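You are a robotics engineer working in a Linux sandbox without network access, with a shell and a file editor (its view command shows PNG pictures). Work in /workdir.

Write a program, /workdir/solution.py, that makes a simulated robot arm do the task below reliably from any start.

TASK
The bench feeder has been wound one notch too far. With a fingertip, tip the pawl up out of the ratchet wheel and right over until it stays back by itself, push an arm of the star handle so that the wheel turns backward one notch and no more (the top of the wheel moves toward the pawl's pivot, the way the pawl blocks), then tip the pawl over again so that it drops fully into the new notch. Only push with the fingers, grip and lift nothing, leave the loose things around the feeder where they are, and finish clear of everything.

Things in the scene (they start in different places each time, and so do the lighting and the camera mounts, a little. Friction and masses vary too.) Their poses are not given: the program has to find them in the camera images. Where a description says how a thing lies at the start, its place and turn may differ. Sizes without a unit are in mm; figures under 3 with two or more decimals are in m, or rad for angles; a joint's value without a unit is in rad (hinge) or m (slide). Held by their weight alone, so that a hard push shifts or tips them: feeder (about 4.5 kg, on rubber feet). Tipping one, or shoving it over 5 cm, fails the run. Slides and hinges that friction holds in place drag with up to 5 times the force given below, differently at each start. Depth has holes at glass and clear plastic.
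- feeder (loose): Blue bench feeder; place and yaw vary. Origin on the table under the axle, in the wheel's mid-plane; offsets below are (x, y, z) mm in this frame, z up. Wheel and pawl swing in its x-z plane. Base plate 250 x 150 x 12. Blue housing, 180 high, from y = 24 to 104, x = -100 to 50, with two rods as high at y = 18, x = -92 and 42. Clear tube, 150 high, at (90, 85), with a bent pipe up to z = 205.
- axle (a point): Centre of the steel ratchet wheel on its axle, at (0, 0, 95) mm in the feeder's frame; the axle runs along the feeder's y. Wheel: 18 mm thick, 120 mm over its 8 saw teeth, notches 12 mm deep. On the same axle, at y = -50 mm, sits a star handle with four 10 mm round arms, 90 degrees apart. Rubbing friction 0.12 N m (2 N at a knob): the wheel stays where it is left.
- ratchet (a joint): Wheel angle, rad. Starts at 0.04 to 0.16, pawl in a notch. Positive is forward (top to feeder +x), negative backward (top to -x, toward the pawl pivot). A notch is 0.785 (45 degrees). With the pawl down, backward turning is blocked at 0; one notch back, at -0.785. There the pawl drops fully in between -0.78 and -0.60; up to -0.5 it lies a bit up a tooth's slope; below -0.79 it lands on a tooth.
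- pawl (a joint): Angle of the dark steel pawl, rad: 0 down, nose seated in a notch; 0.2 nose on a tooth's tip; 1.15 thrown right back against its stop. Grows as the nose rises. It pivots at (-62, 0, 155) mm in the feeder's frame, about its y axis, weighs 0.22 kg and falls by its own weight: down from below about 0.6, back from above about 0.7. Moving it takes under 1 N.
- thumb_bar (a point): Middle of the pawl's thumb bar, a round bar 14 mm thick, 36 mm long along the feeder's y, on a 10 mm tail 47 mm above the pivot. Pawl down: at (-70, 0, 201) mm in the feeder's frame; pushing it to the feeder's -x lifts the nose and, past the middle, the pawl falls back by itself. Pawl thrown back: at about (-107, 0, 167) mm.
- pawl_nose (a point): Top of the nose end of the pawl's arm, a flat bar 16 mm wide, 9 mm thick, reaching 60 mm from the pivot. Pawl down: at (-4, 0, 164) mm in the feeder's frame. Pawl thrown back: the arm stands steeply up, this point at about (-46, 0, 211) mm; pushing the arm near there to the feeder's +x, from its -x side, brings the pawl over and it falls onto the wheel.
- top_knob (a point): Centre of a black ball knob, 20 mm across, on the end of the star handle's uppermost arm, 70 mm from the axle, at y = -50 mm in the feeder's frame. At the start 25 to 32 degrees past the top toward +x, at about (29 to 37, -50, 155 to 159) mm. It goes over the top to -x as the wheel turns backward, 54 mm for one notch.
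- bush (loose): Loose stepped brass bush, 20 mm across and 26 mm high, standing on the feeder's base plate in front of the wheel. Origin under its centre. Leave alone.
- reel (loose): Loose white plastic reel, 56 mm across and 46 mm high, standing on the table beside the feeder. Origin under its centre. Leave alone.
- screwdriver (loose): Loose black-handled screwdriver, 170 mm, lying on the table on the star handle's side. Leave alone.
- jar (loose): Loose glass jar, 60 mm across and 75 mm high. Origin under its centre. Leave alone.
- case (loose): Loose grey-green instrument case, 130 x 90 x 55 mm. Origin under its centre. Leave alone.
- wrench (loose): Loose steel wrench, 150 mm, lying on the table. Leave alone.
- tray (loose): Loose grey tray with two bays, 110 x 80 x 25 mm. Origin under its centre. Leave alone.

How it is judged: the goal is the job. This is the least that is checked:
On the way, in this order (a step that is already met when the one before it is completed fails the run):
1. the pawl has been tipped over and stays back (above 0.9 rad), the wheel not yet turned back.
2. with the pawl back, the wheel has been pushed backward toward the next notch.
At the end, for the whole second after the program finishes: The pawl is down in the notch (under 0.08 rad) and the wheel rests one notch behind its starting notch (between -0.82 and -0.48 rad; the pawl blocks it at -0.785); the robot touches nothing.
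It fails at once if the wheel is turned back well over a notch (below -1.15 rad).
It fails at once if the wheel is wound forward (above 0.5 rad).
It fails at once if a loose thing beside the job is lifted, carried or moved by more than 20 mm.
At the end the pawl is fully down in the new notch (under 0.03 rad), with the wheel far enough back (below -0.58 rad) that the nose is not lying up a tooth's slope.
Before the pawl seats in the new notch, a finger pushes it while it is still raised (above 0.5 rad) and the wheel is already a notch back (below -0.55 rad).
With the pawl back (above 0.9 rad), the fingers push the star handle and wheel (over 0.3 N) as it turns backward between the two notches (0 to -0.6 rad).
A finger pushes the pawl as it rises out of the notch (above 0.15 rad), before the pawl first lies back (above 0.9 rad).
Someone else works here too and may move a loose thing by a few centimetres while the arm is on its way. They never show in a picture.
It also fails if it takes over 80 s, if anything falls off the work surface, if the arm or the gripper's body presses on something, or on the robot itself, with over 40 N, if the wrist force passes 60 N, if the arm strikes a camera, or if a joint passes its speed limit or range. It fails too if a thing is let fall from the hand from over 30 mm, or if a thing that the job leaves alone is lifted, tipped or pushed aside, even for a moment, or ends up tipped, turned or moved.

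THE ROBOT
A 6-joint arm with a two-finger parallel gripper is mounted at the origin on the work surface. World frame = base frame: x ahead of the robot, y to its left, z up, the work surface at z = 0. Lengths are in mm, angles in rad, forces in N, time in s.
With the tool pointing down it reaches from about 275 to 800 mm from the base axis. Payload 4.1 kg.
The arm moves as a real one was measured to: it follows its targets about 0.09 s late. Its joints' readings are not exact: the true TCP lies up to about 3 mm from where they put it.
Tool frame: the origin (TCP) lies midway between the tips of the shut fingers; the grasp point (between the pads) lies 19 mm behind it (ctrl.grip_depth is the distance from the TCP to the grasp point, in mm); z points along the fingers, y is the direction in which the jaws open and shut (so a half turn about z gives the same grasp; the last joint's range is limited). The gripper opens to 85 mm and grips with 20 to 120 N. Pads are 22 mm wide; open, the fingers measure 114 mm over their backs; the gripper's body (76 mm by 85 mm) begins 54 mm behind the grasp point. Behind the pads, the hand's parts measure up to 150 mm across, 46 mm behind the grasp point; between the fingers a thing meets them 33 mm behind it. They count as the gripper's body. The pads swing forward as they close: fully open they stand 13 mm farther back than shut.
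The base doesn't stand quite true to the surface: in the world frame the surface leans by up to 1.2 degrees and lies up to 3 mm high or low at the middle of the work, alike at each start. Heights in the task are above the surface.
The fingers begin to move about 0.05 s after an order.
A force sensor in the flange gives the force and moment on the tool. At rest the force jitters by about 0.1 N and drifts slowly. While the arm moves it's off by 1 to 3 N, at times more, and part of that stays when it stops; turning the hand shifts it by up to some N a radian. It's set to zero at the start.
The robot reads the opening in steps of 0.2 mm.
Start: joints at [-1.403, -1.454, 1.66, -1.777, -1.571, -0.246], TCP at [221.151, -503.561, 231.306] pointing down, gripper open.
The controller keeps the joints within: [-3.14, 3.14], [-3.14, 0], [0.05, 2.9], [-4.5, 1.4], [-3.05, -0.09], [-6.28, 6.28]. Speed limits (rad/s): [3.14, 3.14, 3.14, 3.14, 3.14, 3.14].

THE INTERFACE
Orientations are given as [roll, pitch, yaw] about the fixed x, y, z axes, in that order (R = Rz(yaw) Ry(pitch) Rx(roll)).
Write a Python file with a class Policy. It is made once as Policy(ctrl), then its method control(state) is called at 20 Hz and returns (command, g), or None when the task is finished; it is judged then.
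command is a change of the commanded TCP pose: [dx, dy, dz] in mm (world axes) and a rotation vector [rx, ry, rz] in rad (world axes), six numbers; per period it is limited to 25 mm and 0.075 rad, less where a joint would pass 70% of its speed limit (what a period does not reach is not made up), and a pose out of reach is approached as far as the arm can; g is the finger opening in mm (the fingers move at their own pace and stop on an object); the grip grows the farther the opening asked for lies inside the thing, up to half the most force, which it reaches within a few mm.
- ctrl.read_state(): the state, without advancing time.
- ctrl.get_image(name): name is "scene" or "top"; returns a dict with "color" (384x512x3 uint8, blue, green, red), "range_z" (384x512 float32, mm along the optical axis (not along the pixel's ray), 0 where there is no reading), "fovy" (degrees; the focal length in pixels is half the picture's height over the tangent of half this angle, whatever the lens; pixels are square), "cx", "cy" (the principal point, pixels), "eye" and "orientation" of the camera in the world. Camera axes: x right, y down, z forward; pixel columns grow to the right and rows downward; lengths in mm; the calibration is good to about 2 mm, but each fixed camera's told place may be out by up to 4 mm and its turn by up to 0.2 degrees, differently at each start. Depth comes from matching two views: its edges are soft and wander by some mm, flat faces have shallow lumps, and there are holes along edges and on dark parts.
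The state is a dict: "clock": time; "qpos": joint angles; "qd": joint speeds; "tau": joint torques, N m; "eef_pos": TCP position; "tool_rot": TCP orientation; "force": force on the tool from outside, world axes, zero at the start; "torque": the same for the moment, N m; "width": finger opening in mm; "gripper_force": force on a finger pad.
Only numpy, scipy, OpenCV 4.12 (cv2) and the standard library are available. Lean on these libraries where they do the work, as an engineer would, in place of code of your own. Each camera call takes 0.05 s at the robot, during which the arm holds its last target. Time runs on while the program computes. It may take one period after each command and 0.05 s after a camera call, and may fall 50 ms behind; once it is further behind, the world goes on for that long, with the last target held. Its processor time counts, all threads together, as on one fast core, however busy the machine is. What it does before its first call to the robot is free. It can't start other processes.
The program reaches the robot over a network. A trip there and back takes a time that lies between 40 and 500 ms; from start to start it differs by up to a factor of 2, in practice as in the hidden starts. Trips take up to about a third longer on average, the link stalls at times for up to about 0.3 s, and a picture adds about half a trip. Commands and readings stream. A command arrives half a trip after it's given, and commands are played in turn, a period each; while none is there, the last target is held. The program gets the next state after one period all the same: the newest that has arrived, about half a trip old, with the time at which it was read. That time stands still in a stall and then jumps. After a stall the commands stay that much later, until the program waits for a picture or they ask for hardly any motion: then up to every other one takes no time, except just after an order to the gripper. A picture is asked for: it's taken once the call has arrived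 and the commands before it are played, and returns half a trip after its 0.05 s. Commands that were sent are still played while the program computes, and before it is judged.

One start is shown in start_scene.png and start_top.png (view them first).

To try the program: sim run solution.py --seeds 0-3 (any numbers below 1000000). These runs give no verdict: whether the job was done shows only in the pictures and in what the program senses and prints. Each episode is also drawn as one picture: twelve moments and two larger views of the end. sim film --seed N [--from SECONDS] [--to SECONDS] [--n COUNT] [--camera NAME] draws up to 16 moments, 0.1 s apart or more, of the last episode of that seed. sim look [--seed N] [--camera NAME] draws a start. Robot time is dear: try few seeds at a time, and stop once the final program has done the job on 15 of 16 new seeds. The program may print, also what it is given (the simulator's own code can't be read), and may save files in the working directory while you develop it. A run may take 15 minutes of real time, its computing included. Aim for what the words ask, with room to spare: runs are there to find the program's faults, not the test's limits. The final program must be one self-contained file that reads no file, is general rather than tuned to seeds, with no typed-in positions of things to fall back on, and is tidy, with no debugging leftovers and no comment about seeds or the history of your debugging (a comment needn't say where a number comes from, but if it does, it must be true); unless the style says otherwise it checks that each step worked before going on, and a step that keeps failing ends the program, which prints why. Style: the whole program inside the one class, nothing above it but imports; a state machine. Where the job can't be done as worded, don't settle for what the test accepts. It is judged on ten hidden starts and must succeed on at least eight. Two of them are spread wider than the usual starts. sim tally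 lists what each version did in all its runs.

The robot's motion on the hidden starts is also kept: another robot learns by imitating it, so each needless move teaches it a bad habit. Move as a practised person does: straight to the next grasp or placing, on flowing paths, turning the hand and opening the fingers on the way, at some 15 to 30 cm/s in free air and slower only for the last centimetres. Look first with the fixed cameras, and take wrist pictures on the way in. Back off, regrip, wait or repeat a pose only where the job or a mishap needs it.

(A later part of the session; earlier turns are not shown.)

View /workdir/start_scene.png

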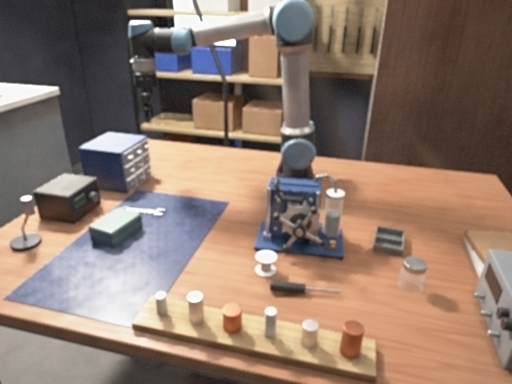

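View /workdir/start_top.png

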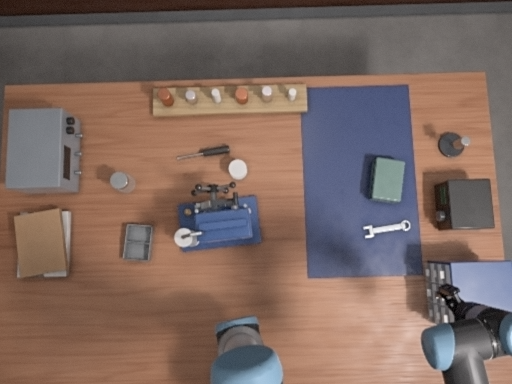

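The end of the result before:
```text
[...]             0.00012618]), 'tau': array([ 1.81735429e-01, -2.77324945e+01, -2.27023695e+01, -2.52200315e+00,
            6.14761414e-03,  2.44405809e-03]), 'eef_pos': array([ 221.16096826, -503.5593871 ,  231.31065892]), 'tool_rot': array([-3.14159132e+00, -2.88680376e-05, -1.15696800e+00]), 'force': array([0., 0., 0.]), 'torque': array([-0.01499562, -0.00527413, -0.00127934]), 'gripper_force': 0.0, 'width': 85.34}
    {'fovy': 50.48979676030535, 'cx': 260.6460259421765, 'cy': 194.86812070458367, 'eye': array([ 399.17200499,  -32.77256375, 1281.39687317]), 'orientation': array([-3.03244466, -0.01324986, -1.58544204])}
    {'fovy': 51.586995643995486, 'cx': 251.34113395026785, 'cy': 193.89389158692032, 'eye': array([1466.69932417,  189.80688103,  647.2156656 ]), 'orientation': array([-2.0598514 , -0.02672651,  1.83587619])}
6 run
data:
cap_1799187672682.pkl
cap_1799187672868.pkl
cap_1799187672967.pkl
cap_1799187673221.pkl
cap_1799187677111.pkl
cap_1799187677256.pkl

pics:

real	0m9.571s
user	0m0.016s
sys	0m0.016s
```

```bash
cd /workdir; cat > dev/util.py <<'E'
import numpy as np, pickle, glob, cv2
from scipy.spatial.transform import Rotation as Rot
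def caps(): return [pickle.load(open(f,'rb')) for f in sorted(glob.glob('/workdir/data/cap_*.pkl'))]
def cam(im):
    return 192/np.tan(np.radians(im['fovy'])/2), Rot.from_euler('xyz',im['orientation']).as_matrix(), np.array(im['eye'])
def cloud(im):
    f,R,e=cam(im); v,u=np.mgrid[:384,:512]; z=im['range_z']
    return np.stack([(u-im['cx'])/f*z,(v-im['cy'])/f*z,z],-1)@R.T+e
def proj(im,P):
    f,R,e=cam(im); q=(np.array(P)-e)@R
    return np.stack([q[...,0]/q[...,2]*f+im['cx'],q[...,1]/q[...,2]*f+im['cy']],-1)
E
cat > dev/v.py <<'E'
from util import *
rows=[]
for d in caps():
    P=cloud(d['top0']); ok=(P[...,2]>165)&(P[...,2]<195)&(P[...,0]>280)&(abs(P[...,1])<400)
    c=np.median(P[ok],0); print(c, d['top0']['eye'])
    r=[]
    for n in ('top0','scene0'):
        im=d[n]; u,v=proj(im,[c[0]+40,c[1],110]).astype(int)
        s=np.s_[v-60:v+60,u-60:u+60]
        r.append(cv2.resize(im['color'][s],None,fx=4,fy=4,interpolation=cv2.INTER_CUBIC))
        P=cloud(im)[s]
        a=P[...,2]/220 if n=='top0' else (P[...,0]-c[0]+60)/220
        a=cv2.applyColorMap((np.clip(a,0,1)*255).astype('u1'),cv2.COLORMAP_TURBO); a[im['range_z'][s]==0]=0
        r.append(cv2.resize(a,None,fx=4,fy=4,interpolation=cv2.INTER_NEAREST))
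    rows.append(np.hstack(r))
cv2.imwrite('/workdir/pics/a.png',np.vstack(rows[:3]));cv2.imwrite('/workdir/pics/b.png',np.vstack(rows[3:6]))
E
python3 dev/v.py; sim look --seed 1; sim look --seed 1 --camera side; ls pics
```

View /workdir/pics/a.png

View /workdir/pics/b.png

```text
[548.57026292  75.98287295 174.11962574] [ 390.34758741  -45.30261716 1290.09174325]
[524.0521267   27.19337779 175.96852393] [ 400.05558867  -27.40291702 1293.13625202]
[519.68468381 -66.74463908 173.61428666] [ 413.33084393  -44.33052874 1294.26344863]
[483.69793017 -14.3154518  176.02779003] [ 405.14299748  -55.03048723 1267.25036495]
[440.54791465  91.04365142 178.15390032] [ 399.17200499  -32.77256375 1281.39687317]
[463.09585398  22.78972063 171.83637553] [ 391.03764814  -58.13184779 1294.29720544]
picture: /workdir/pics/look_1.png
a.png
b.png
look_1.png
refused: cameras: scene, top
```

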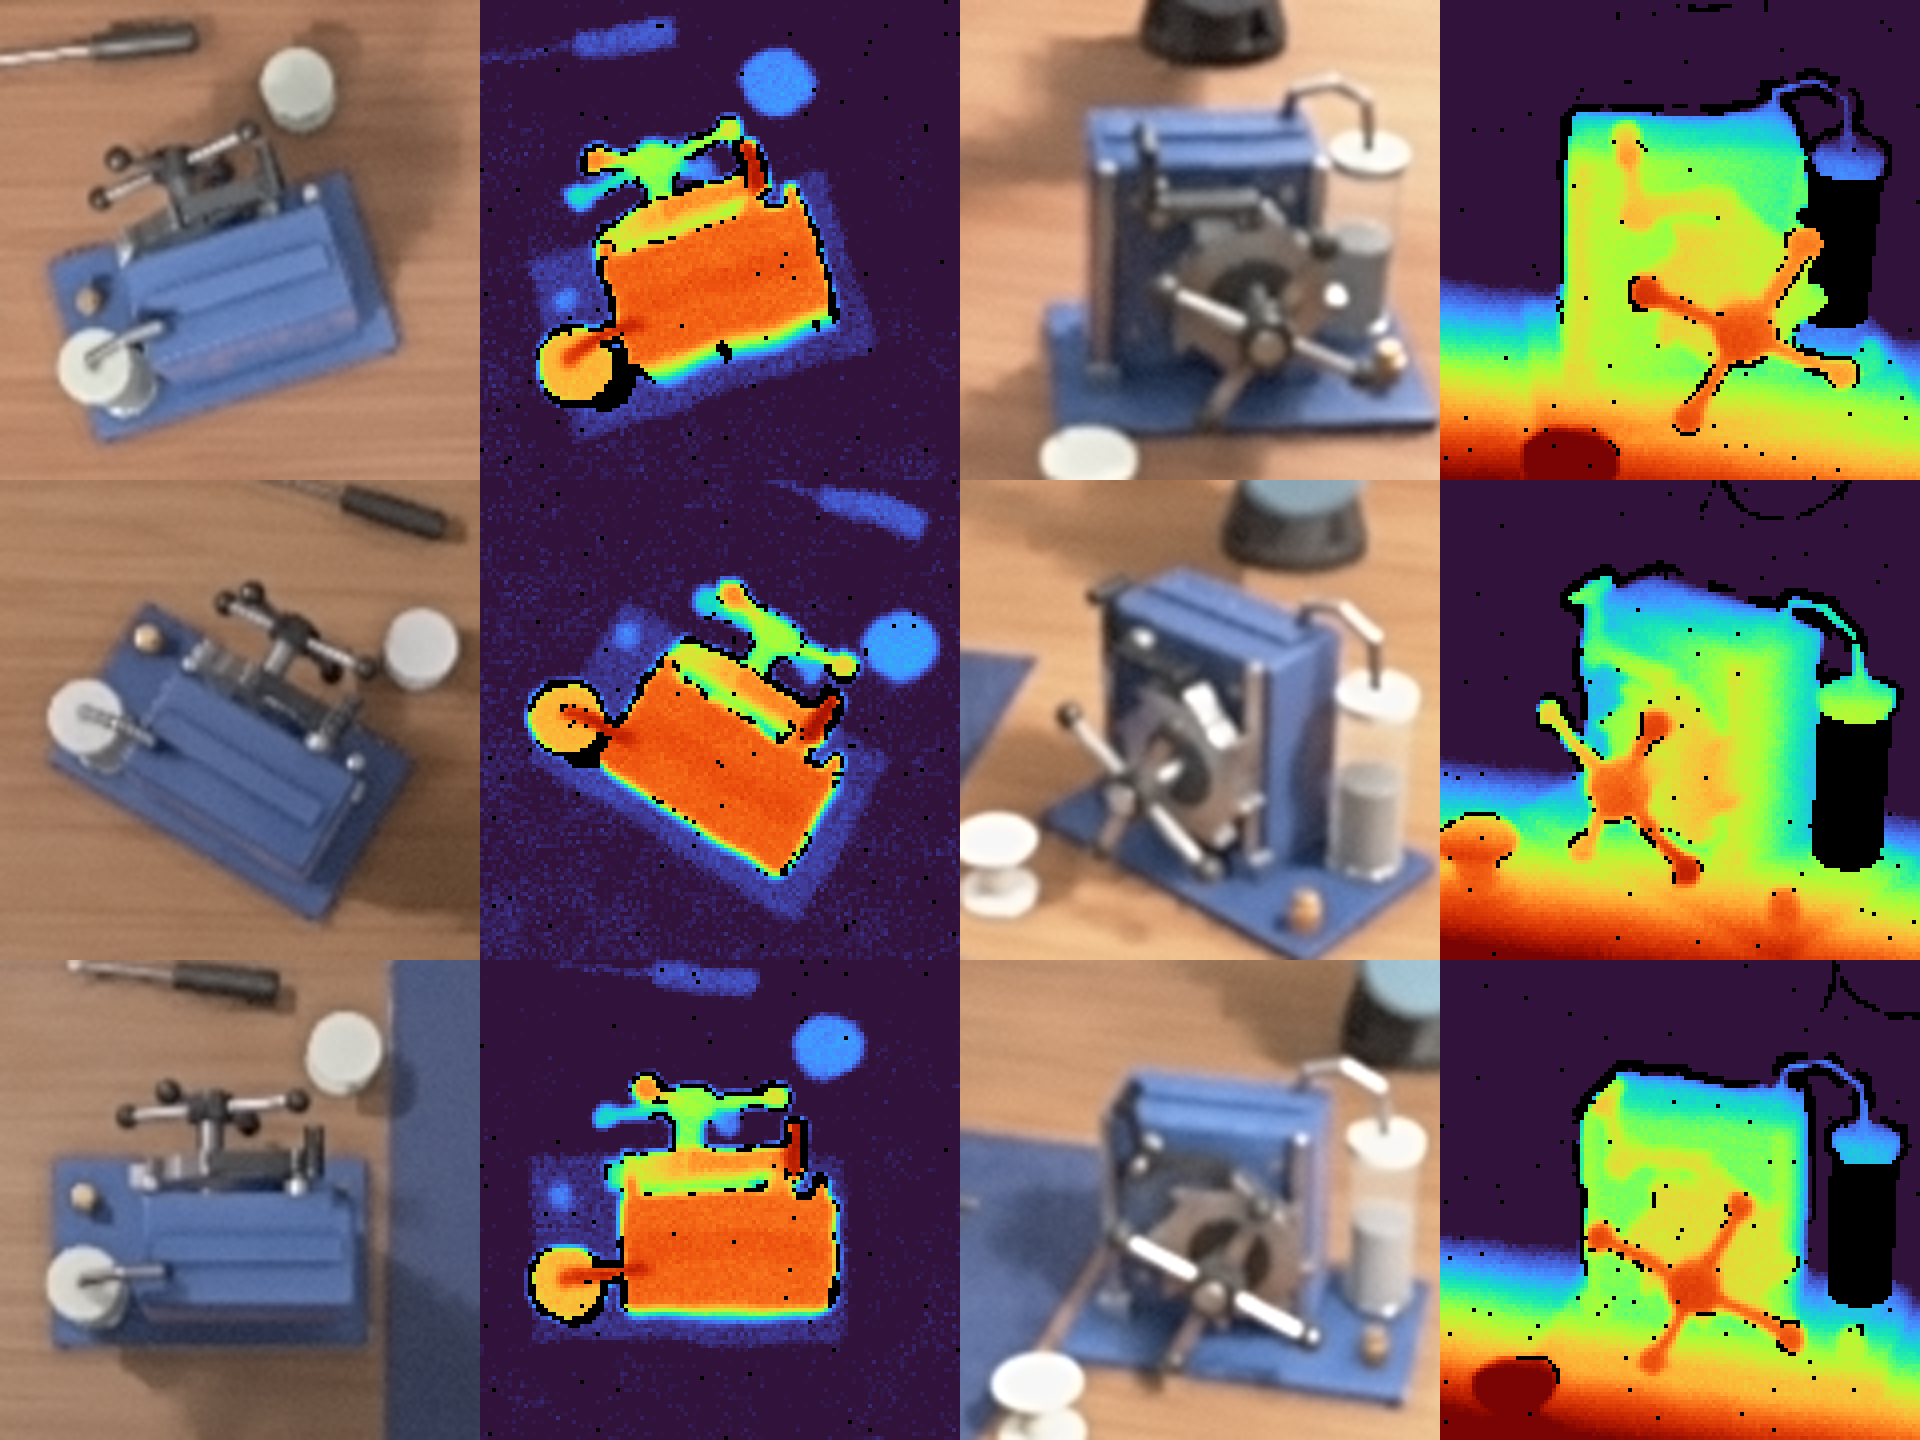

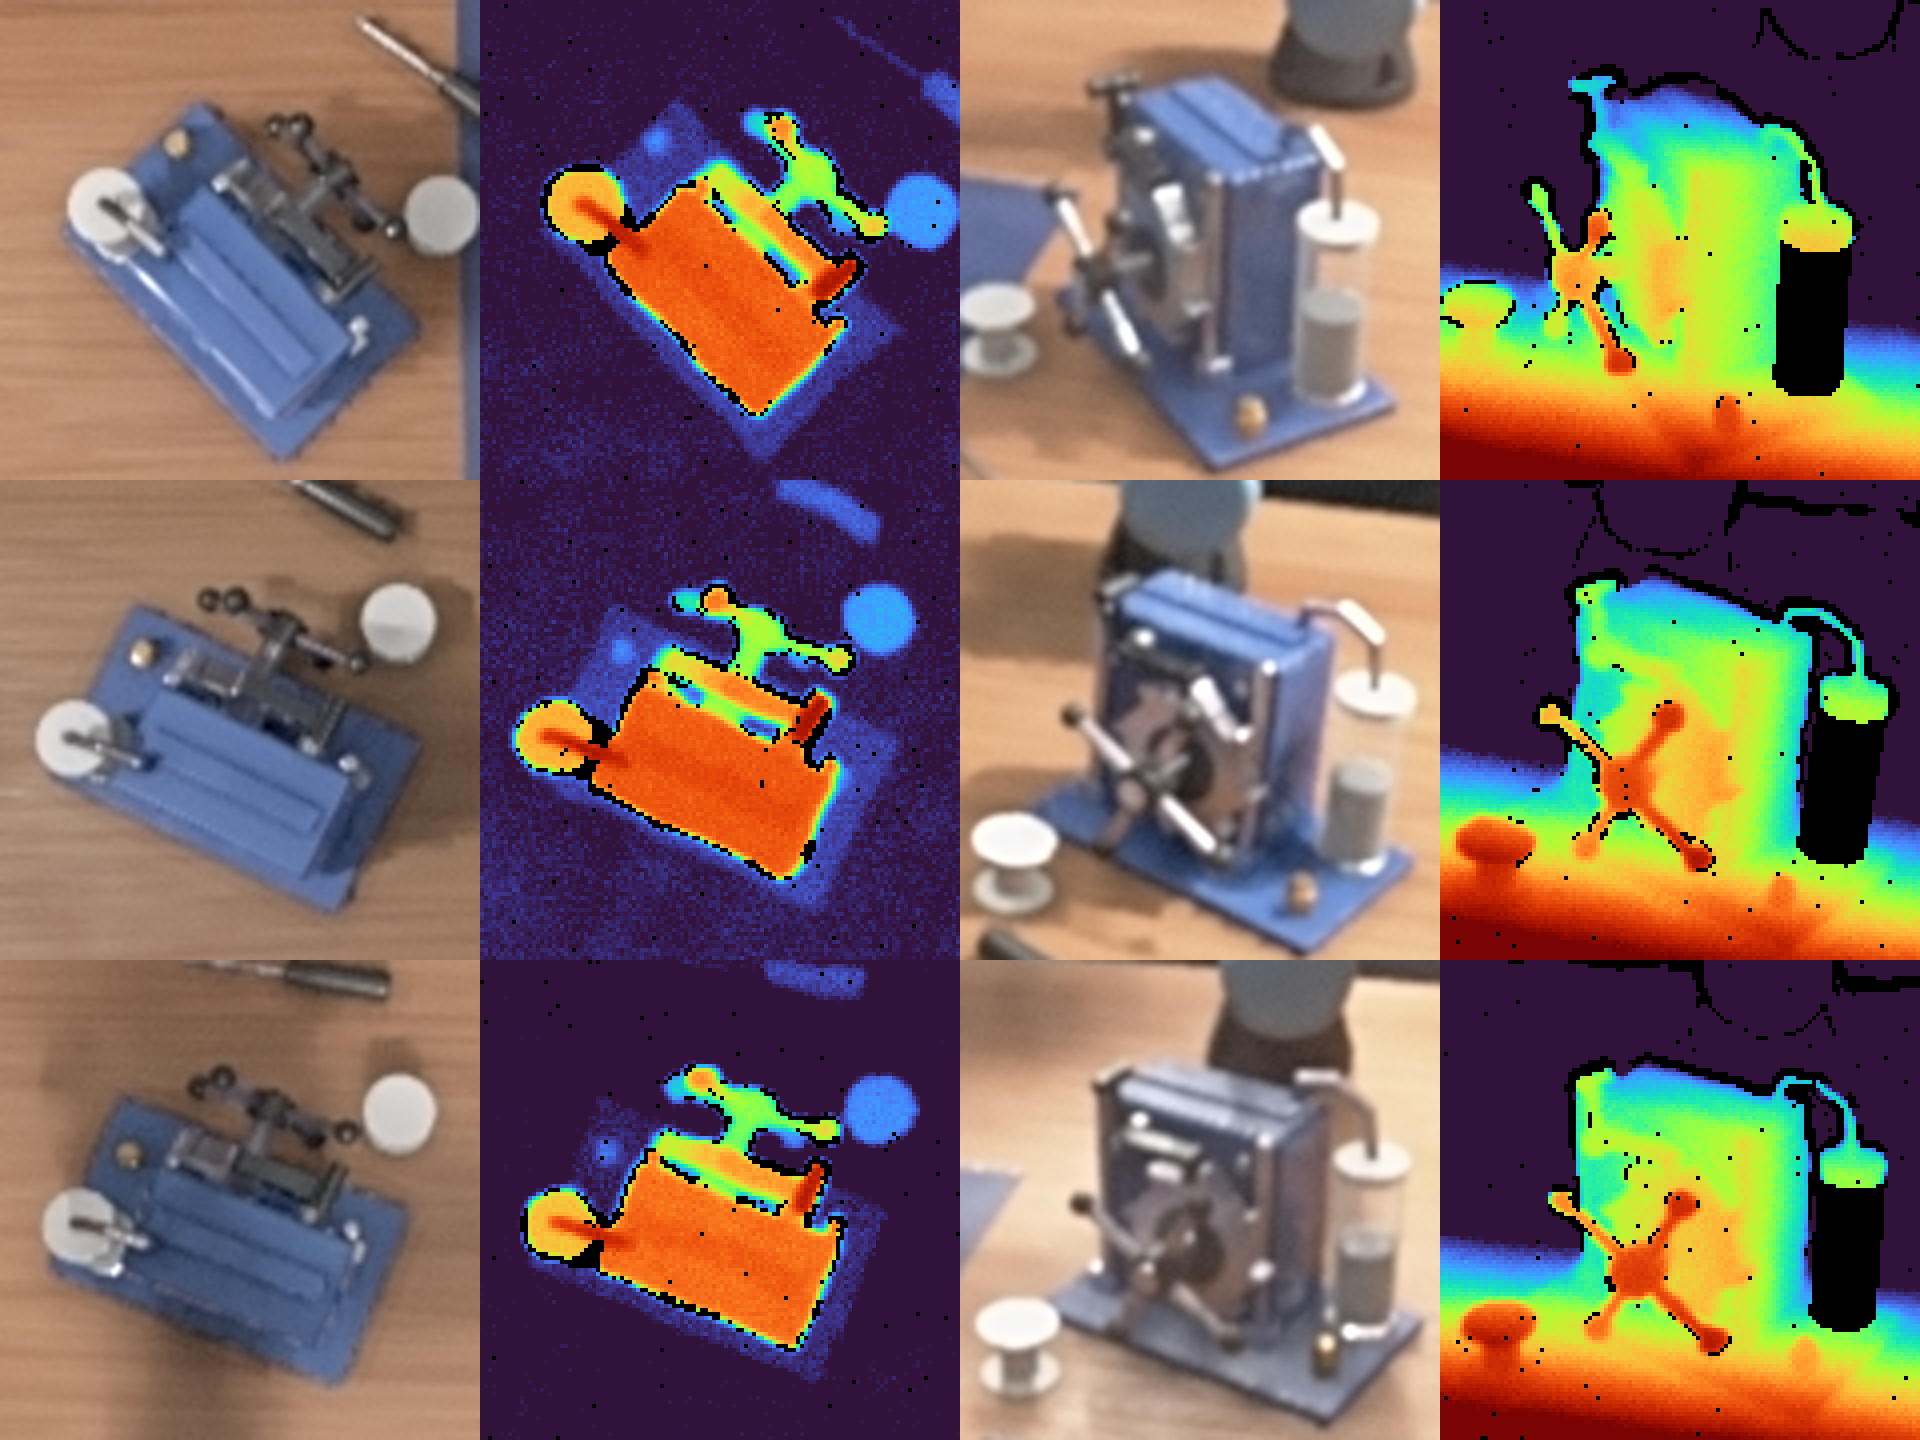

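```bash
cd /workdir; cat > dev/m.py <<'E'
from util import *
from scipy.optimize import least_squares
import time
def box(p,lo,hi):
    lo=np.array(lo);hi=np.array(hi); q=abs(p-(lo+hi)/2)-(hi-lo)/2
    return np.linalg.norm(np.maximum(q,0),axis=1)+np.minimum(q.max(1),0)
def rod(p,a,b,r):
    a=np.array(a,float);d=np.array(b)-a; t=np.clip((p-a)@d/(d@d),0,1)
    return np.linalg.norm(p-a-t[:,None]*d,axis=1)-r
def star(p,th):
    x,y,z=(p-[0,-50,95]).T; r=np.hypot(x,z); a=(np.arctan2(x,z)-th-np.pi/8+np.pi/4)%(np.pi/2)-np.pi/4
    u,w=r*np.cos(a),np.hypot(r*np.sin(a),y)
    return np.minimum(np.hypot(np.maximum(u-70,0),w)-5,np.hypot(u-70,w)-10)
def sdf(p,th):
    return np.min([box(p,(-100,24,0),(50,104,180)),star(p,th),rod(p,(-70,-12,201),(-70,12,201),7),rod(p,(-70,0,201),(-62,0,155),5),box(p,(-62,-8,155),(-2,8,164)),
      np.maximum(np.hypot(p[:,0],p[:,2]-95)-54,abs(p[:,1])-9),rod(p,(-92,18,0),(-92,18,176),5),rod(p,(42,18,0),(42,18,176),5)],0)
def plane(P):
    Q=P[::6,::6].reshape(-1,3); Q=Q[(abs(Q[:,2])<30)&(Q[:,0]>200)&(Q[:,0]<850)&(abs(Q[:,1])<450)]
    A=np.c_[Q[:,:2],np.ones(len(Q))]
    return least_squares(lambda c:A@c-Q[:,2],[0,0,0],loss='cauchy',f_scale=1.5,x_scale='jac').x
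def frame(x,pl):
    n=np.array([-pl[0],-pl[1],1]);n/=np.linalg.norm(n)
    return Rot.from_rotvec(np.cross([0,0,1],n)).as_matrix()@Rot.from_euler('z',x[3]).as_matrix(), x[:3]
if __name__=='__main__':
  L={'top':[],'scene':[]}
  for d in caps():
    P=cloud(d['top0']); pl=plane(P); h=P[...,2]-P[...,:2]@pl[:2]-pl[2]
    ok=(h>172)&(h<190)&(P[...,0]>280)&(abs(P[...,1])<400)
    ok=cv2.morphologyEx(ok.astype('u1'),cv2.MORPH_OPEN,np.ones((3,3)))>0
    Q=P[ok][:,:2]; c=Q.mean(0); e=np.linalg.eigh(np.cov(Q.T))[1][:,1]; e*=np.sign(e[1]); yaw=np.arctan2(e[1],e[0])
    o=c+25*e-64*np.array([-e[1],e[0]]); x0=np.r_[o,o@pl[:2]+pl[2],yaw,.1]
    print('init',x0.round(3))
    for n in ('top0','top1','scene0','scene1'):
        P=cloud(d[n]); p2=plane(P); P=P[d[n]['range_z']>0]; x=x0
        for gate in (15,7):
            R,t=frame(x,pl); p=(P-t)@R; k=(abs(p[:,:2]).max(1)<160)&(p[:,2]>20); Q=P[k][sdf(p[k],x[4])<gate]
            def res(x):
                R,t=frame(x,pl); return sdf((Q-t)@R,x[4])
            r=least_squares(res,x,loss='cauchy',f_scale=2,x_scale=[1,1,1,.01,.01]); x=r.x
        print(n,x.round(3),len(Q),np.median(abs(r.fun)).round(2),'plane',np.degrees(p2[:2]).round(2),(x[:2]@p2[:2]+p2[2]).round(1))
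        R,t=frame(x,pl); p=(P-t)@R; L[n[:-1]].append(p[(abs(p[:,:2]).max(1)<160)&(p[:,2]<240)])
  rows=[]
  for n in L:
    p=np.vstack(L[n]); r=[]
    for (i,j,k,sel) in ((0,1,2,p[:,2]>6),(0,2,1,p[:,1]<14),(1,2,0,p[:,2]>-9)):
        im=np.zeros((640,640,3),'u1'); q=p[sel]; q=q[np.argsort(q[:,k]*(-1 if k==1 else 1))]
        col=cv2.applyColorMap((np.clip((q[:,k]+(0 if k==2 else 110))/220,0,1)*255).astype('u1')[:,None],cv2.COLORMAP_TURBO)[:,0]
        im[np.clip((320-2*(q[:,j]-(100 if j==2 else 0))).astype(int),0,639),np.clip((320+2*q[:,i]).astype(int),0,639)]=col
        im[20::100]//=2;im[20::100]+=60; im[:,20::100]//=2;im[:,20::100]+=60; r.append(im)
    rows.append(np.hstack(r))
  cv2.imwrite('/workdir/pics/a.png',np.vstack(rows))
E
python3 -c "
import numpy as np,runpy,sys;np.set_printoptions(suppress=True);sys.path.insert(0,'dev');runpy.run_path('dev/m.py',run_name='__main__')"
```

View /workdir/pics/a.png

```text
init [602.453 119.403  -1.766   1.875   0.1  ]
top0 [604.457 115.392  -6.153   1.871   0.078] 2378 1.83 plane [-0.6   0.33] -1.8
top1 [604.009 116.69   -6.123   1.866   0.082] 2448 1.9 plane [-0.61  0.35] -1.8
scene0 [606.107 110.317  -6.924   1.856   0.086] 3728 1.55 plane [-0.6   0.25] -3.2
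scene1 [605.798 110.971  -7.047   1.863   0.079] 3680 1.59 plane [-0.6   0.24] -3.3
init [590.388  21.741   0.574   1.098   0.1  ]
top0 [590.71   17.711  -4.045   1.035   0.119] 2325 2.04 plane [-0.33  0.15] 0.6
top1 [590.073  17.557  -3.96    1.042   0.116] 2368 1.96 plane [-0.33  0.14] 0.6
scene0 [581.207  19.606  -8.739   1.057   0.089] 3469 1.53 plane [-0.58  0.31] -5.2
scene1 [581.385  18.767  -8.614   1.042   0.105] 3499 1.49 plane [-0.54  0.29] -5.3
init [585.604 -41.929  -2.798   1.562   0.1  ]
top0 [584.527 -40.953  -6.842   1.589   0.061] 2337 1.91 plane [-0.45  0.02] -2.8
top1 [583.589 -40.163  -6.875   1.591   0.063] 2302 1.99 plane [-0.44 -0.01] -2.6
scene0 [581.436 -39.441  -6.716   1.592   0.041] 3033 1.76 plane [-0.54  0.05] -3.0
scene1 [580.797 -39.251  -6.262   1.598   0.035] 3005 1.69 plane [-0.57  0.04] -3.2
init [544.47  -43.173  -0.018   0.741   0.1  ]
top0 [540.758 -41.912  -4.321   0.753   0.138] 2304 2.2 plane [-0.45  0.18] 0.0
top1 [541.659 -41.321  -3.921   0.772   0.119] 2278 2.14 plane [-0.57  0.21] -0.1
scene0 [530.668 -44.142   0.036   0.747   0.136] 3056 1.6 plane [-0.81  0.23] 3.0
scene1 [531.383 -43.818  -0.253   0.756   0.144] 3061 1.58 plane [-0.82  0.24] 3.1
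init [504.333  87.688   2.389   1.194   0.1  ]
top0 [506.24   88.788  -2.211   1.113   0.027] 2275 2.0 plane [-0.57  0.21] 2.4
top1 [505.935  88.412  -2.351   1.111   0.035] 2279 2.1 plane [-0.55  0.18] 2.3
scene0 [506.239  85.761  -1.334   1.112   0.059] 3207 1.47 plane [-0.73  0.04] 1.5
scene1 [506.073  85.461  -1.451   1.108   0.047] 3167 1.52 plane [-0.7   0.07] 1.5
init [529.27   23.365  -5.404   1.218   0.1  ]
top0 [529.515  24.544  -8.942   1.197   0.129] 2228 2.09 plane [-0.66  0.09] -5.4
top1 [529.21   24.74   -9.068   1.195   0.107] 2288 2.04 plane [-0.56  0.1 ] -5.2
scene0 [530.236  25.491  -0.584   1.223   0.118] 3123 1.67 plane [-0.74  0.19] 3.5
scene1 [530.504  25.75   -0.771   1.218   0.106] 3114 1.66 plane [-0.71  0.2 ] 3.3
```

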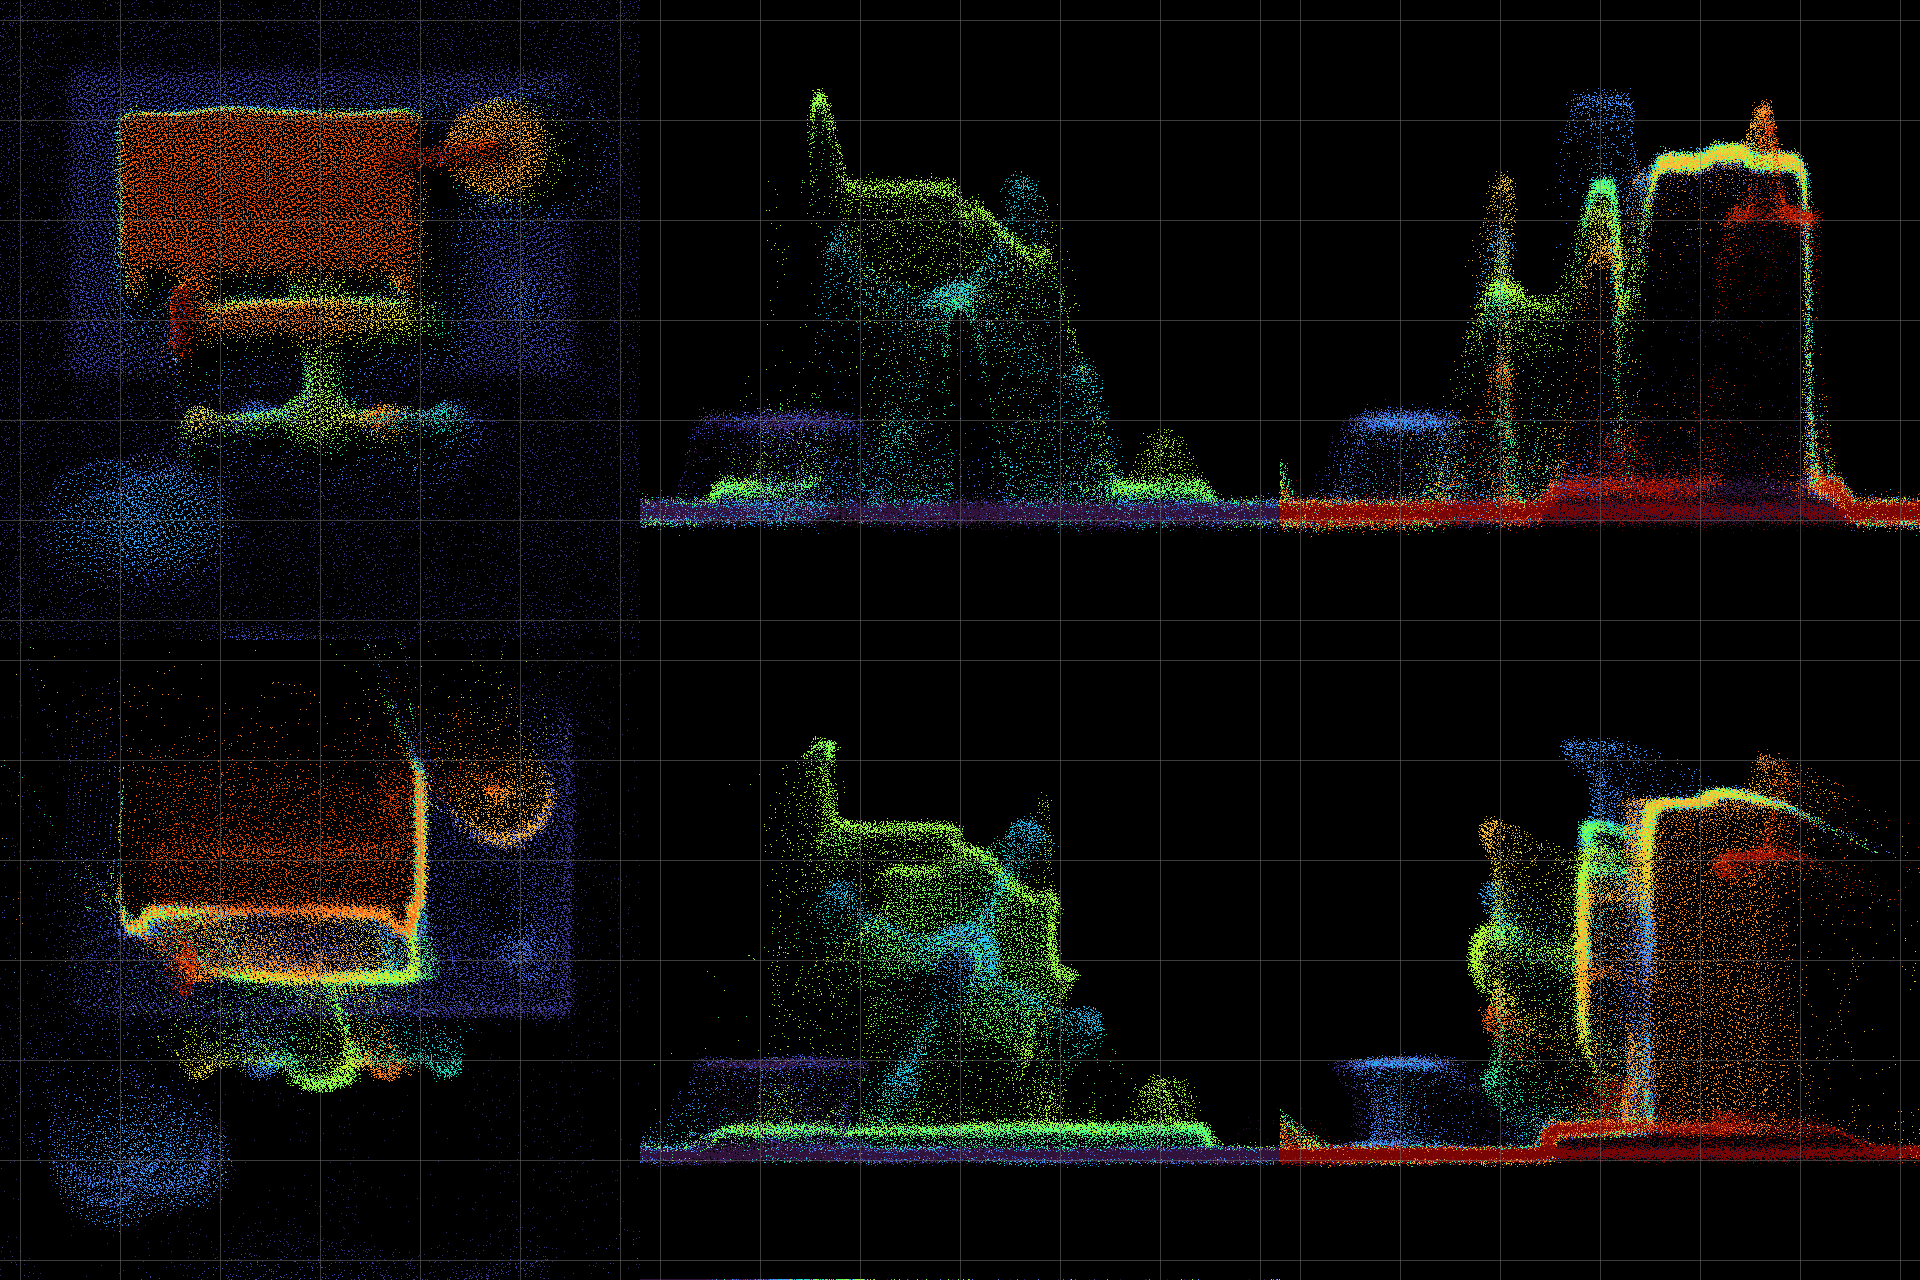

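```bash
cd /workdir; { sed -e '/^def caps/d' dev/util.py; sed -e '/^from util/d' -e '/^if __name__/,$d' dev/m.py; cat <<'E'
class Policy:
    def __init__(s, ctrl): s.c=ctrl; s.g=s.run()
    def control(s, st):
        s.st=st; return next(s.g,None)
    def run(s):
        d={'st':s.st}; d['top0']=s.c.get_image('top'); d['scene0']=s.c.get_image('scene')
        P=cloud(d['top0']); pl=plane(P); h=P[...,2]-P[...,:2]@pl[:2]-pl[2]
        ok=(h>170)&(h<190)&(P[...,0]>280)&(abs(P[...,1])<400)
        ok=cv2.morphologyEx(ok.astype('u1'),cv2.MORPH_OPEN,np.ones((3,3)))>0
        Q=P[ok][:,:2]; c=Q.mean(0); e=np.linalg.eigh(np.cov(Q.T))[1][:,1]; e*=np.sign(e[1]); yaw=np.arctan2(e[1],e[0])
        o=c+25*e-64*np.array([-e[1],e[0]]); x0=np.r_[o,o@pl[:2]+pl[2],yaw,.1]; d['x0']=x0; print(x0)
        R,t=frame(x0,pl); D=R@[-42,0,235]+t-s.st['eef_pos']; dy=yaw-np.pi/2-s.st['tool_rot'][2]
        u=np.linspace(0,1,60); u=np.diff(3*u*u-2*u**3); log=[]
        for k in u: yield np.r_[D*k,0,0,dy*k],0; log.append(s.st)
        for k in range(2): yield np.zeros(6),0
        for k in range(2):
            d['h%d'%k]=s.c.get_image('scene'); d['s%d'%k]=st=s.c.read_state(); print(st['clock'],st['eef_pos']-(R@[-42,0,235]+t),st['force'],st['width'],st['gripper_force'])
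        d['htop']=s.c.get_image('top'); d['log']=log
        pickle.dump(d,open('/workdir/data/hov_%d.pkl'%int(time.time()*1000),'wb'))
E
} > dev/hov.py; sim run dev/hov.py --seeds 6-9; ls pics
```

```text
seed 6: ran (5.79 s)
  peaks (forces smoothed over 0.04 s; joint_speed as a share of its limit): {'wrist_N': 0.46, 'joint_speed': 0.2}
  printed:
    [5.10058624e+02 1.04348720e+01 3.45912599e-01 1.19217453e+00
     1.00000000e-01]
    3.8417 [ 0.00666502  0.00854942 -0.03329594] [-3.39834599 -0.626552   -0.20632909] 0.0 0.0
    4.125 [ 0.00777615  0.00902792 -0.00683445] [-3.43644193 -0.50355245 -0.67140813] 0.0 0.0
seed 7: ran (5.55 s)
  peaks (forces smoothed over 0.04 s; joint_speed as a share of its limit): {'wrist_N': 0.53, 'joint_speed': 0.22}
  printed:
    [ 5.86217986e+02  5.64577723e+01 -4.14909360e+00  1.32870835e+00
      1.00000000e-01]
    3.7083 [ 0.00102655  0.03309036 -0.02130652] [-1.9373023   0.52837905  0.20730425] 0.0 0.0
    3.95 [-0.00880521  0.01113641 -0.00809211] [-2.27754082  0.77610076 -0.14945202] 0.0 0.0
seed 8: ran (6.25 s)
  peaks (forces smoothed over 0.04 s; joint_speed as a share of its limit): {'wrist_N': 0.84, 'joint_speed': 0.28}
  printed:
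    [ 4.57412422e+02  1.72659114e+02 -8.86283861e-01  1.83542689e+00
      1.00000000e-01]
    4.0833 [-0.00836067  0.01686228 -0.01712985] [ 5.41982926  1.1990818  -0.00865832] 0.0 0.0
    4.4583 [-0.00726325  0.01449793 -0.01476169] [5.49880981 1.2008697  0.07204521] 0.0 0.0
seed 9: ran (5.63 s)
  peaks (forces smoothed over 0.04 s; joint_speed as a share of its limit): {'wrist_N': 0.37, 'joint_speed': 0.14}
  printed:
    [ 5.10602706e+02 -1.21115201e+02 -9.90458206e-01  1.15134871e+00
      1.00000000e-01]
    3.75 [ 0.0013764  -0.00876296  0.00694183] [-0.09593347  1.45135056 -0.29186604] 0.0 0.0
    4.0083 [ 0.00276882 -0.02074832  0.01131249] [-0.15030184  1.38933147 -0.45562772] 0.0 0.0
seed 6 drawn, picture: /workdir/pics/film_10_6.png
seed 7 drawn, picture: /workdir/pics/film_10_7.png
seed 8 drawn, picture: /workdir/pics/film_10_8.png
seed 9 drawn, picture: /workdir/pics/film_10_9.png
4 run
a.png
b.png
film_10_6.png
film_10_7.png
film_10_8.png
film_10_9.png
look_1.png
```

```bash
cd /workdir; cat > dev/v2.py <<'E'
from util import *
r1=[];r2=[];r3=[]
for f in sorted(glob.glob('/workdir/data/hov*')):
    d=pickle.load(open(f,'rb')); im=d['h0']; st=d['s0']; R=Rot.from_euler('xyz',st['tool_rot']).as_matrix(); t=st['eef_pos']
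    u,v=proj(im,t).astype(int); s=np.s_[v-75:v+45,u-60:u+60]; print(d['x0'])
    r1.append(cv2.resize(im['color'][s],None,fx=4,fy=4,interpolation=cv2.INTER_CUBIC))
    P=cloud(im); a=cv2.applyColorMap((np.clip((P[s][...,0]-t[0]+80)/160,0,1)*255).astype('u1'),cv2.COLORMAP_TURBO); a[im['range_z'][s]==0]=0
    r2.append(cv2.resize(a,None,fx=4,fy=4,interpolation=cv2.INTER_NEAREST))
    p=(np.vstack([P.reshape(-1,3),cloud(d['h1']).reshape(-1,3)])-t)@R; q=p[(abs(p[:,:2]).max(1)<79)&(p[:,2]<10)&(p[:,2]>-150)]
    I=np.zeros((480,480,3),'u1'); I[::30]=60; I[:,::30]=60
    for x,y,z in q: cv2.circle(I,(int(240-3*y),int(450+3*z)),2,cv2.applyColorMap(np.array([[np.clip(x*2.5+128,0,255)]],'u1'),cv2.COLORMAP_TURBO)[0,0].tolist(),-1)
    r3.append(I)
cv2.imwrite('/workdir/pics/a.png',np.vstack([np.hstack(r) for r in (r1,r2,r3)]))
E
python3 dev/v2.py
```

View /workdir/pics/a.png

View /workdir/pics/film_10_8.png

```text
[ 5.10602706e+02 -1.21115201e+02 -9.90458206e-01  1.15134871e+00
  1.00000000e-01]
[5.10058624e+02 1.04348720e+01 3.45912599e-01 1.19217453e+00
 1.00000000e-01]
[ 5.86217986e+02  5.64577723e+01 -4.14909360e+00  1.32870835e+00
  1.00000000e-01]
[ 4.57412422e+02  1.72659114e+02 -8.86283861e-01  1.83542689e+00
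  1.00000000e-01]
```

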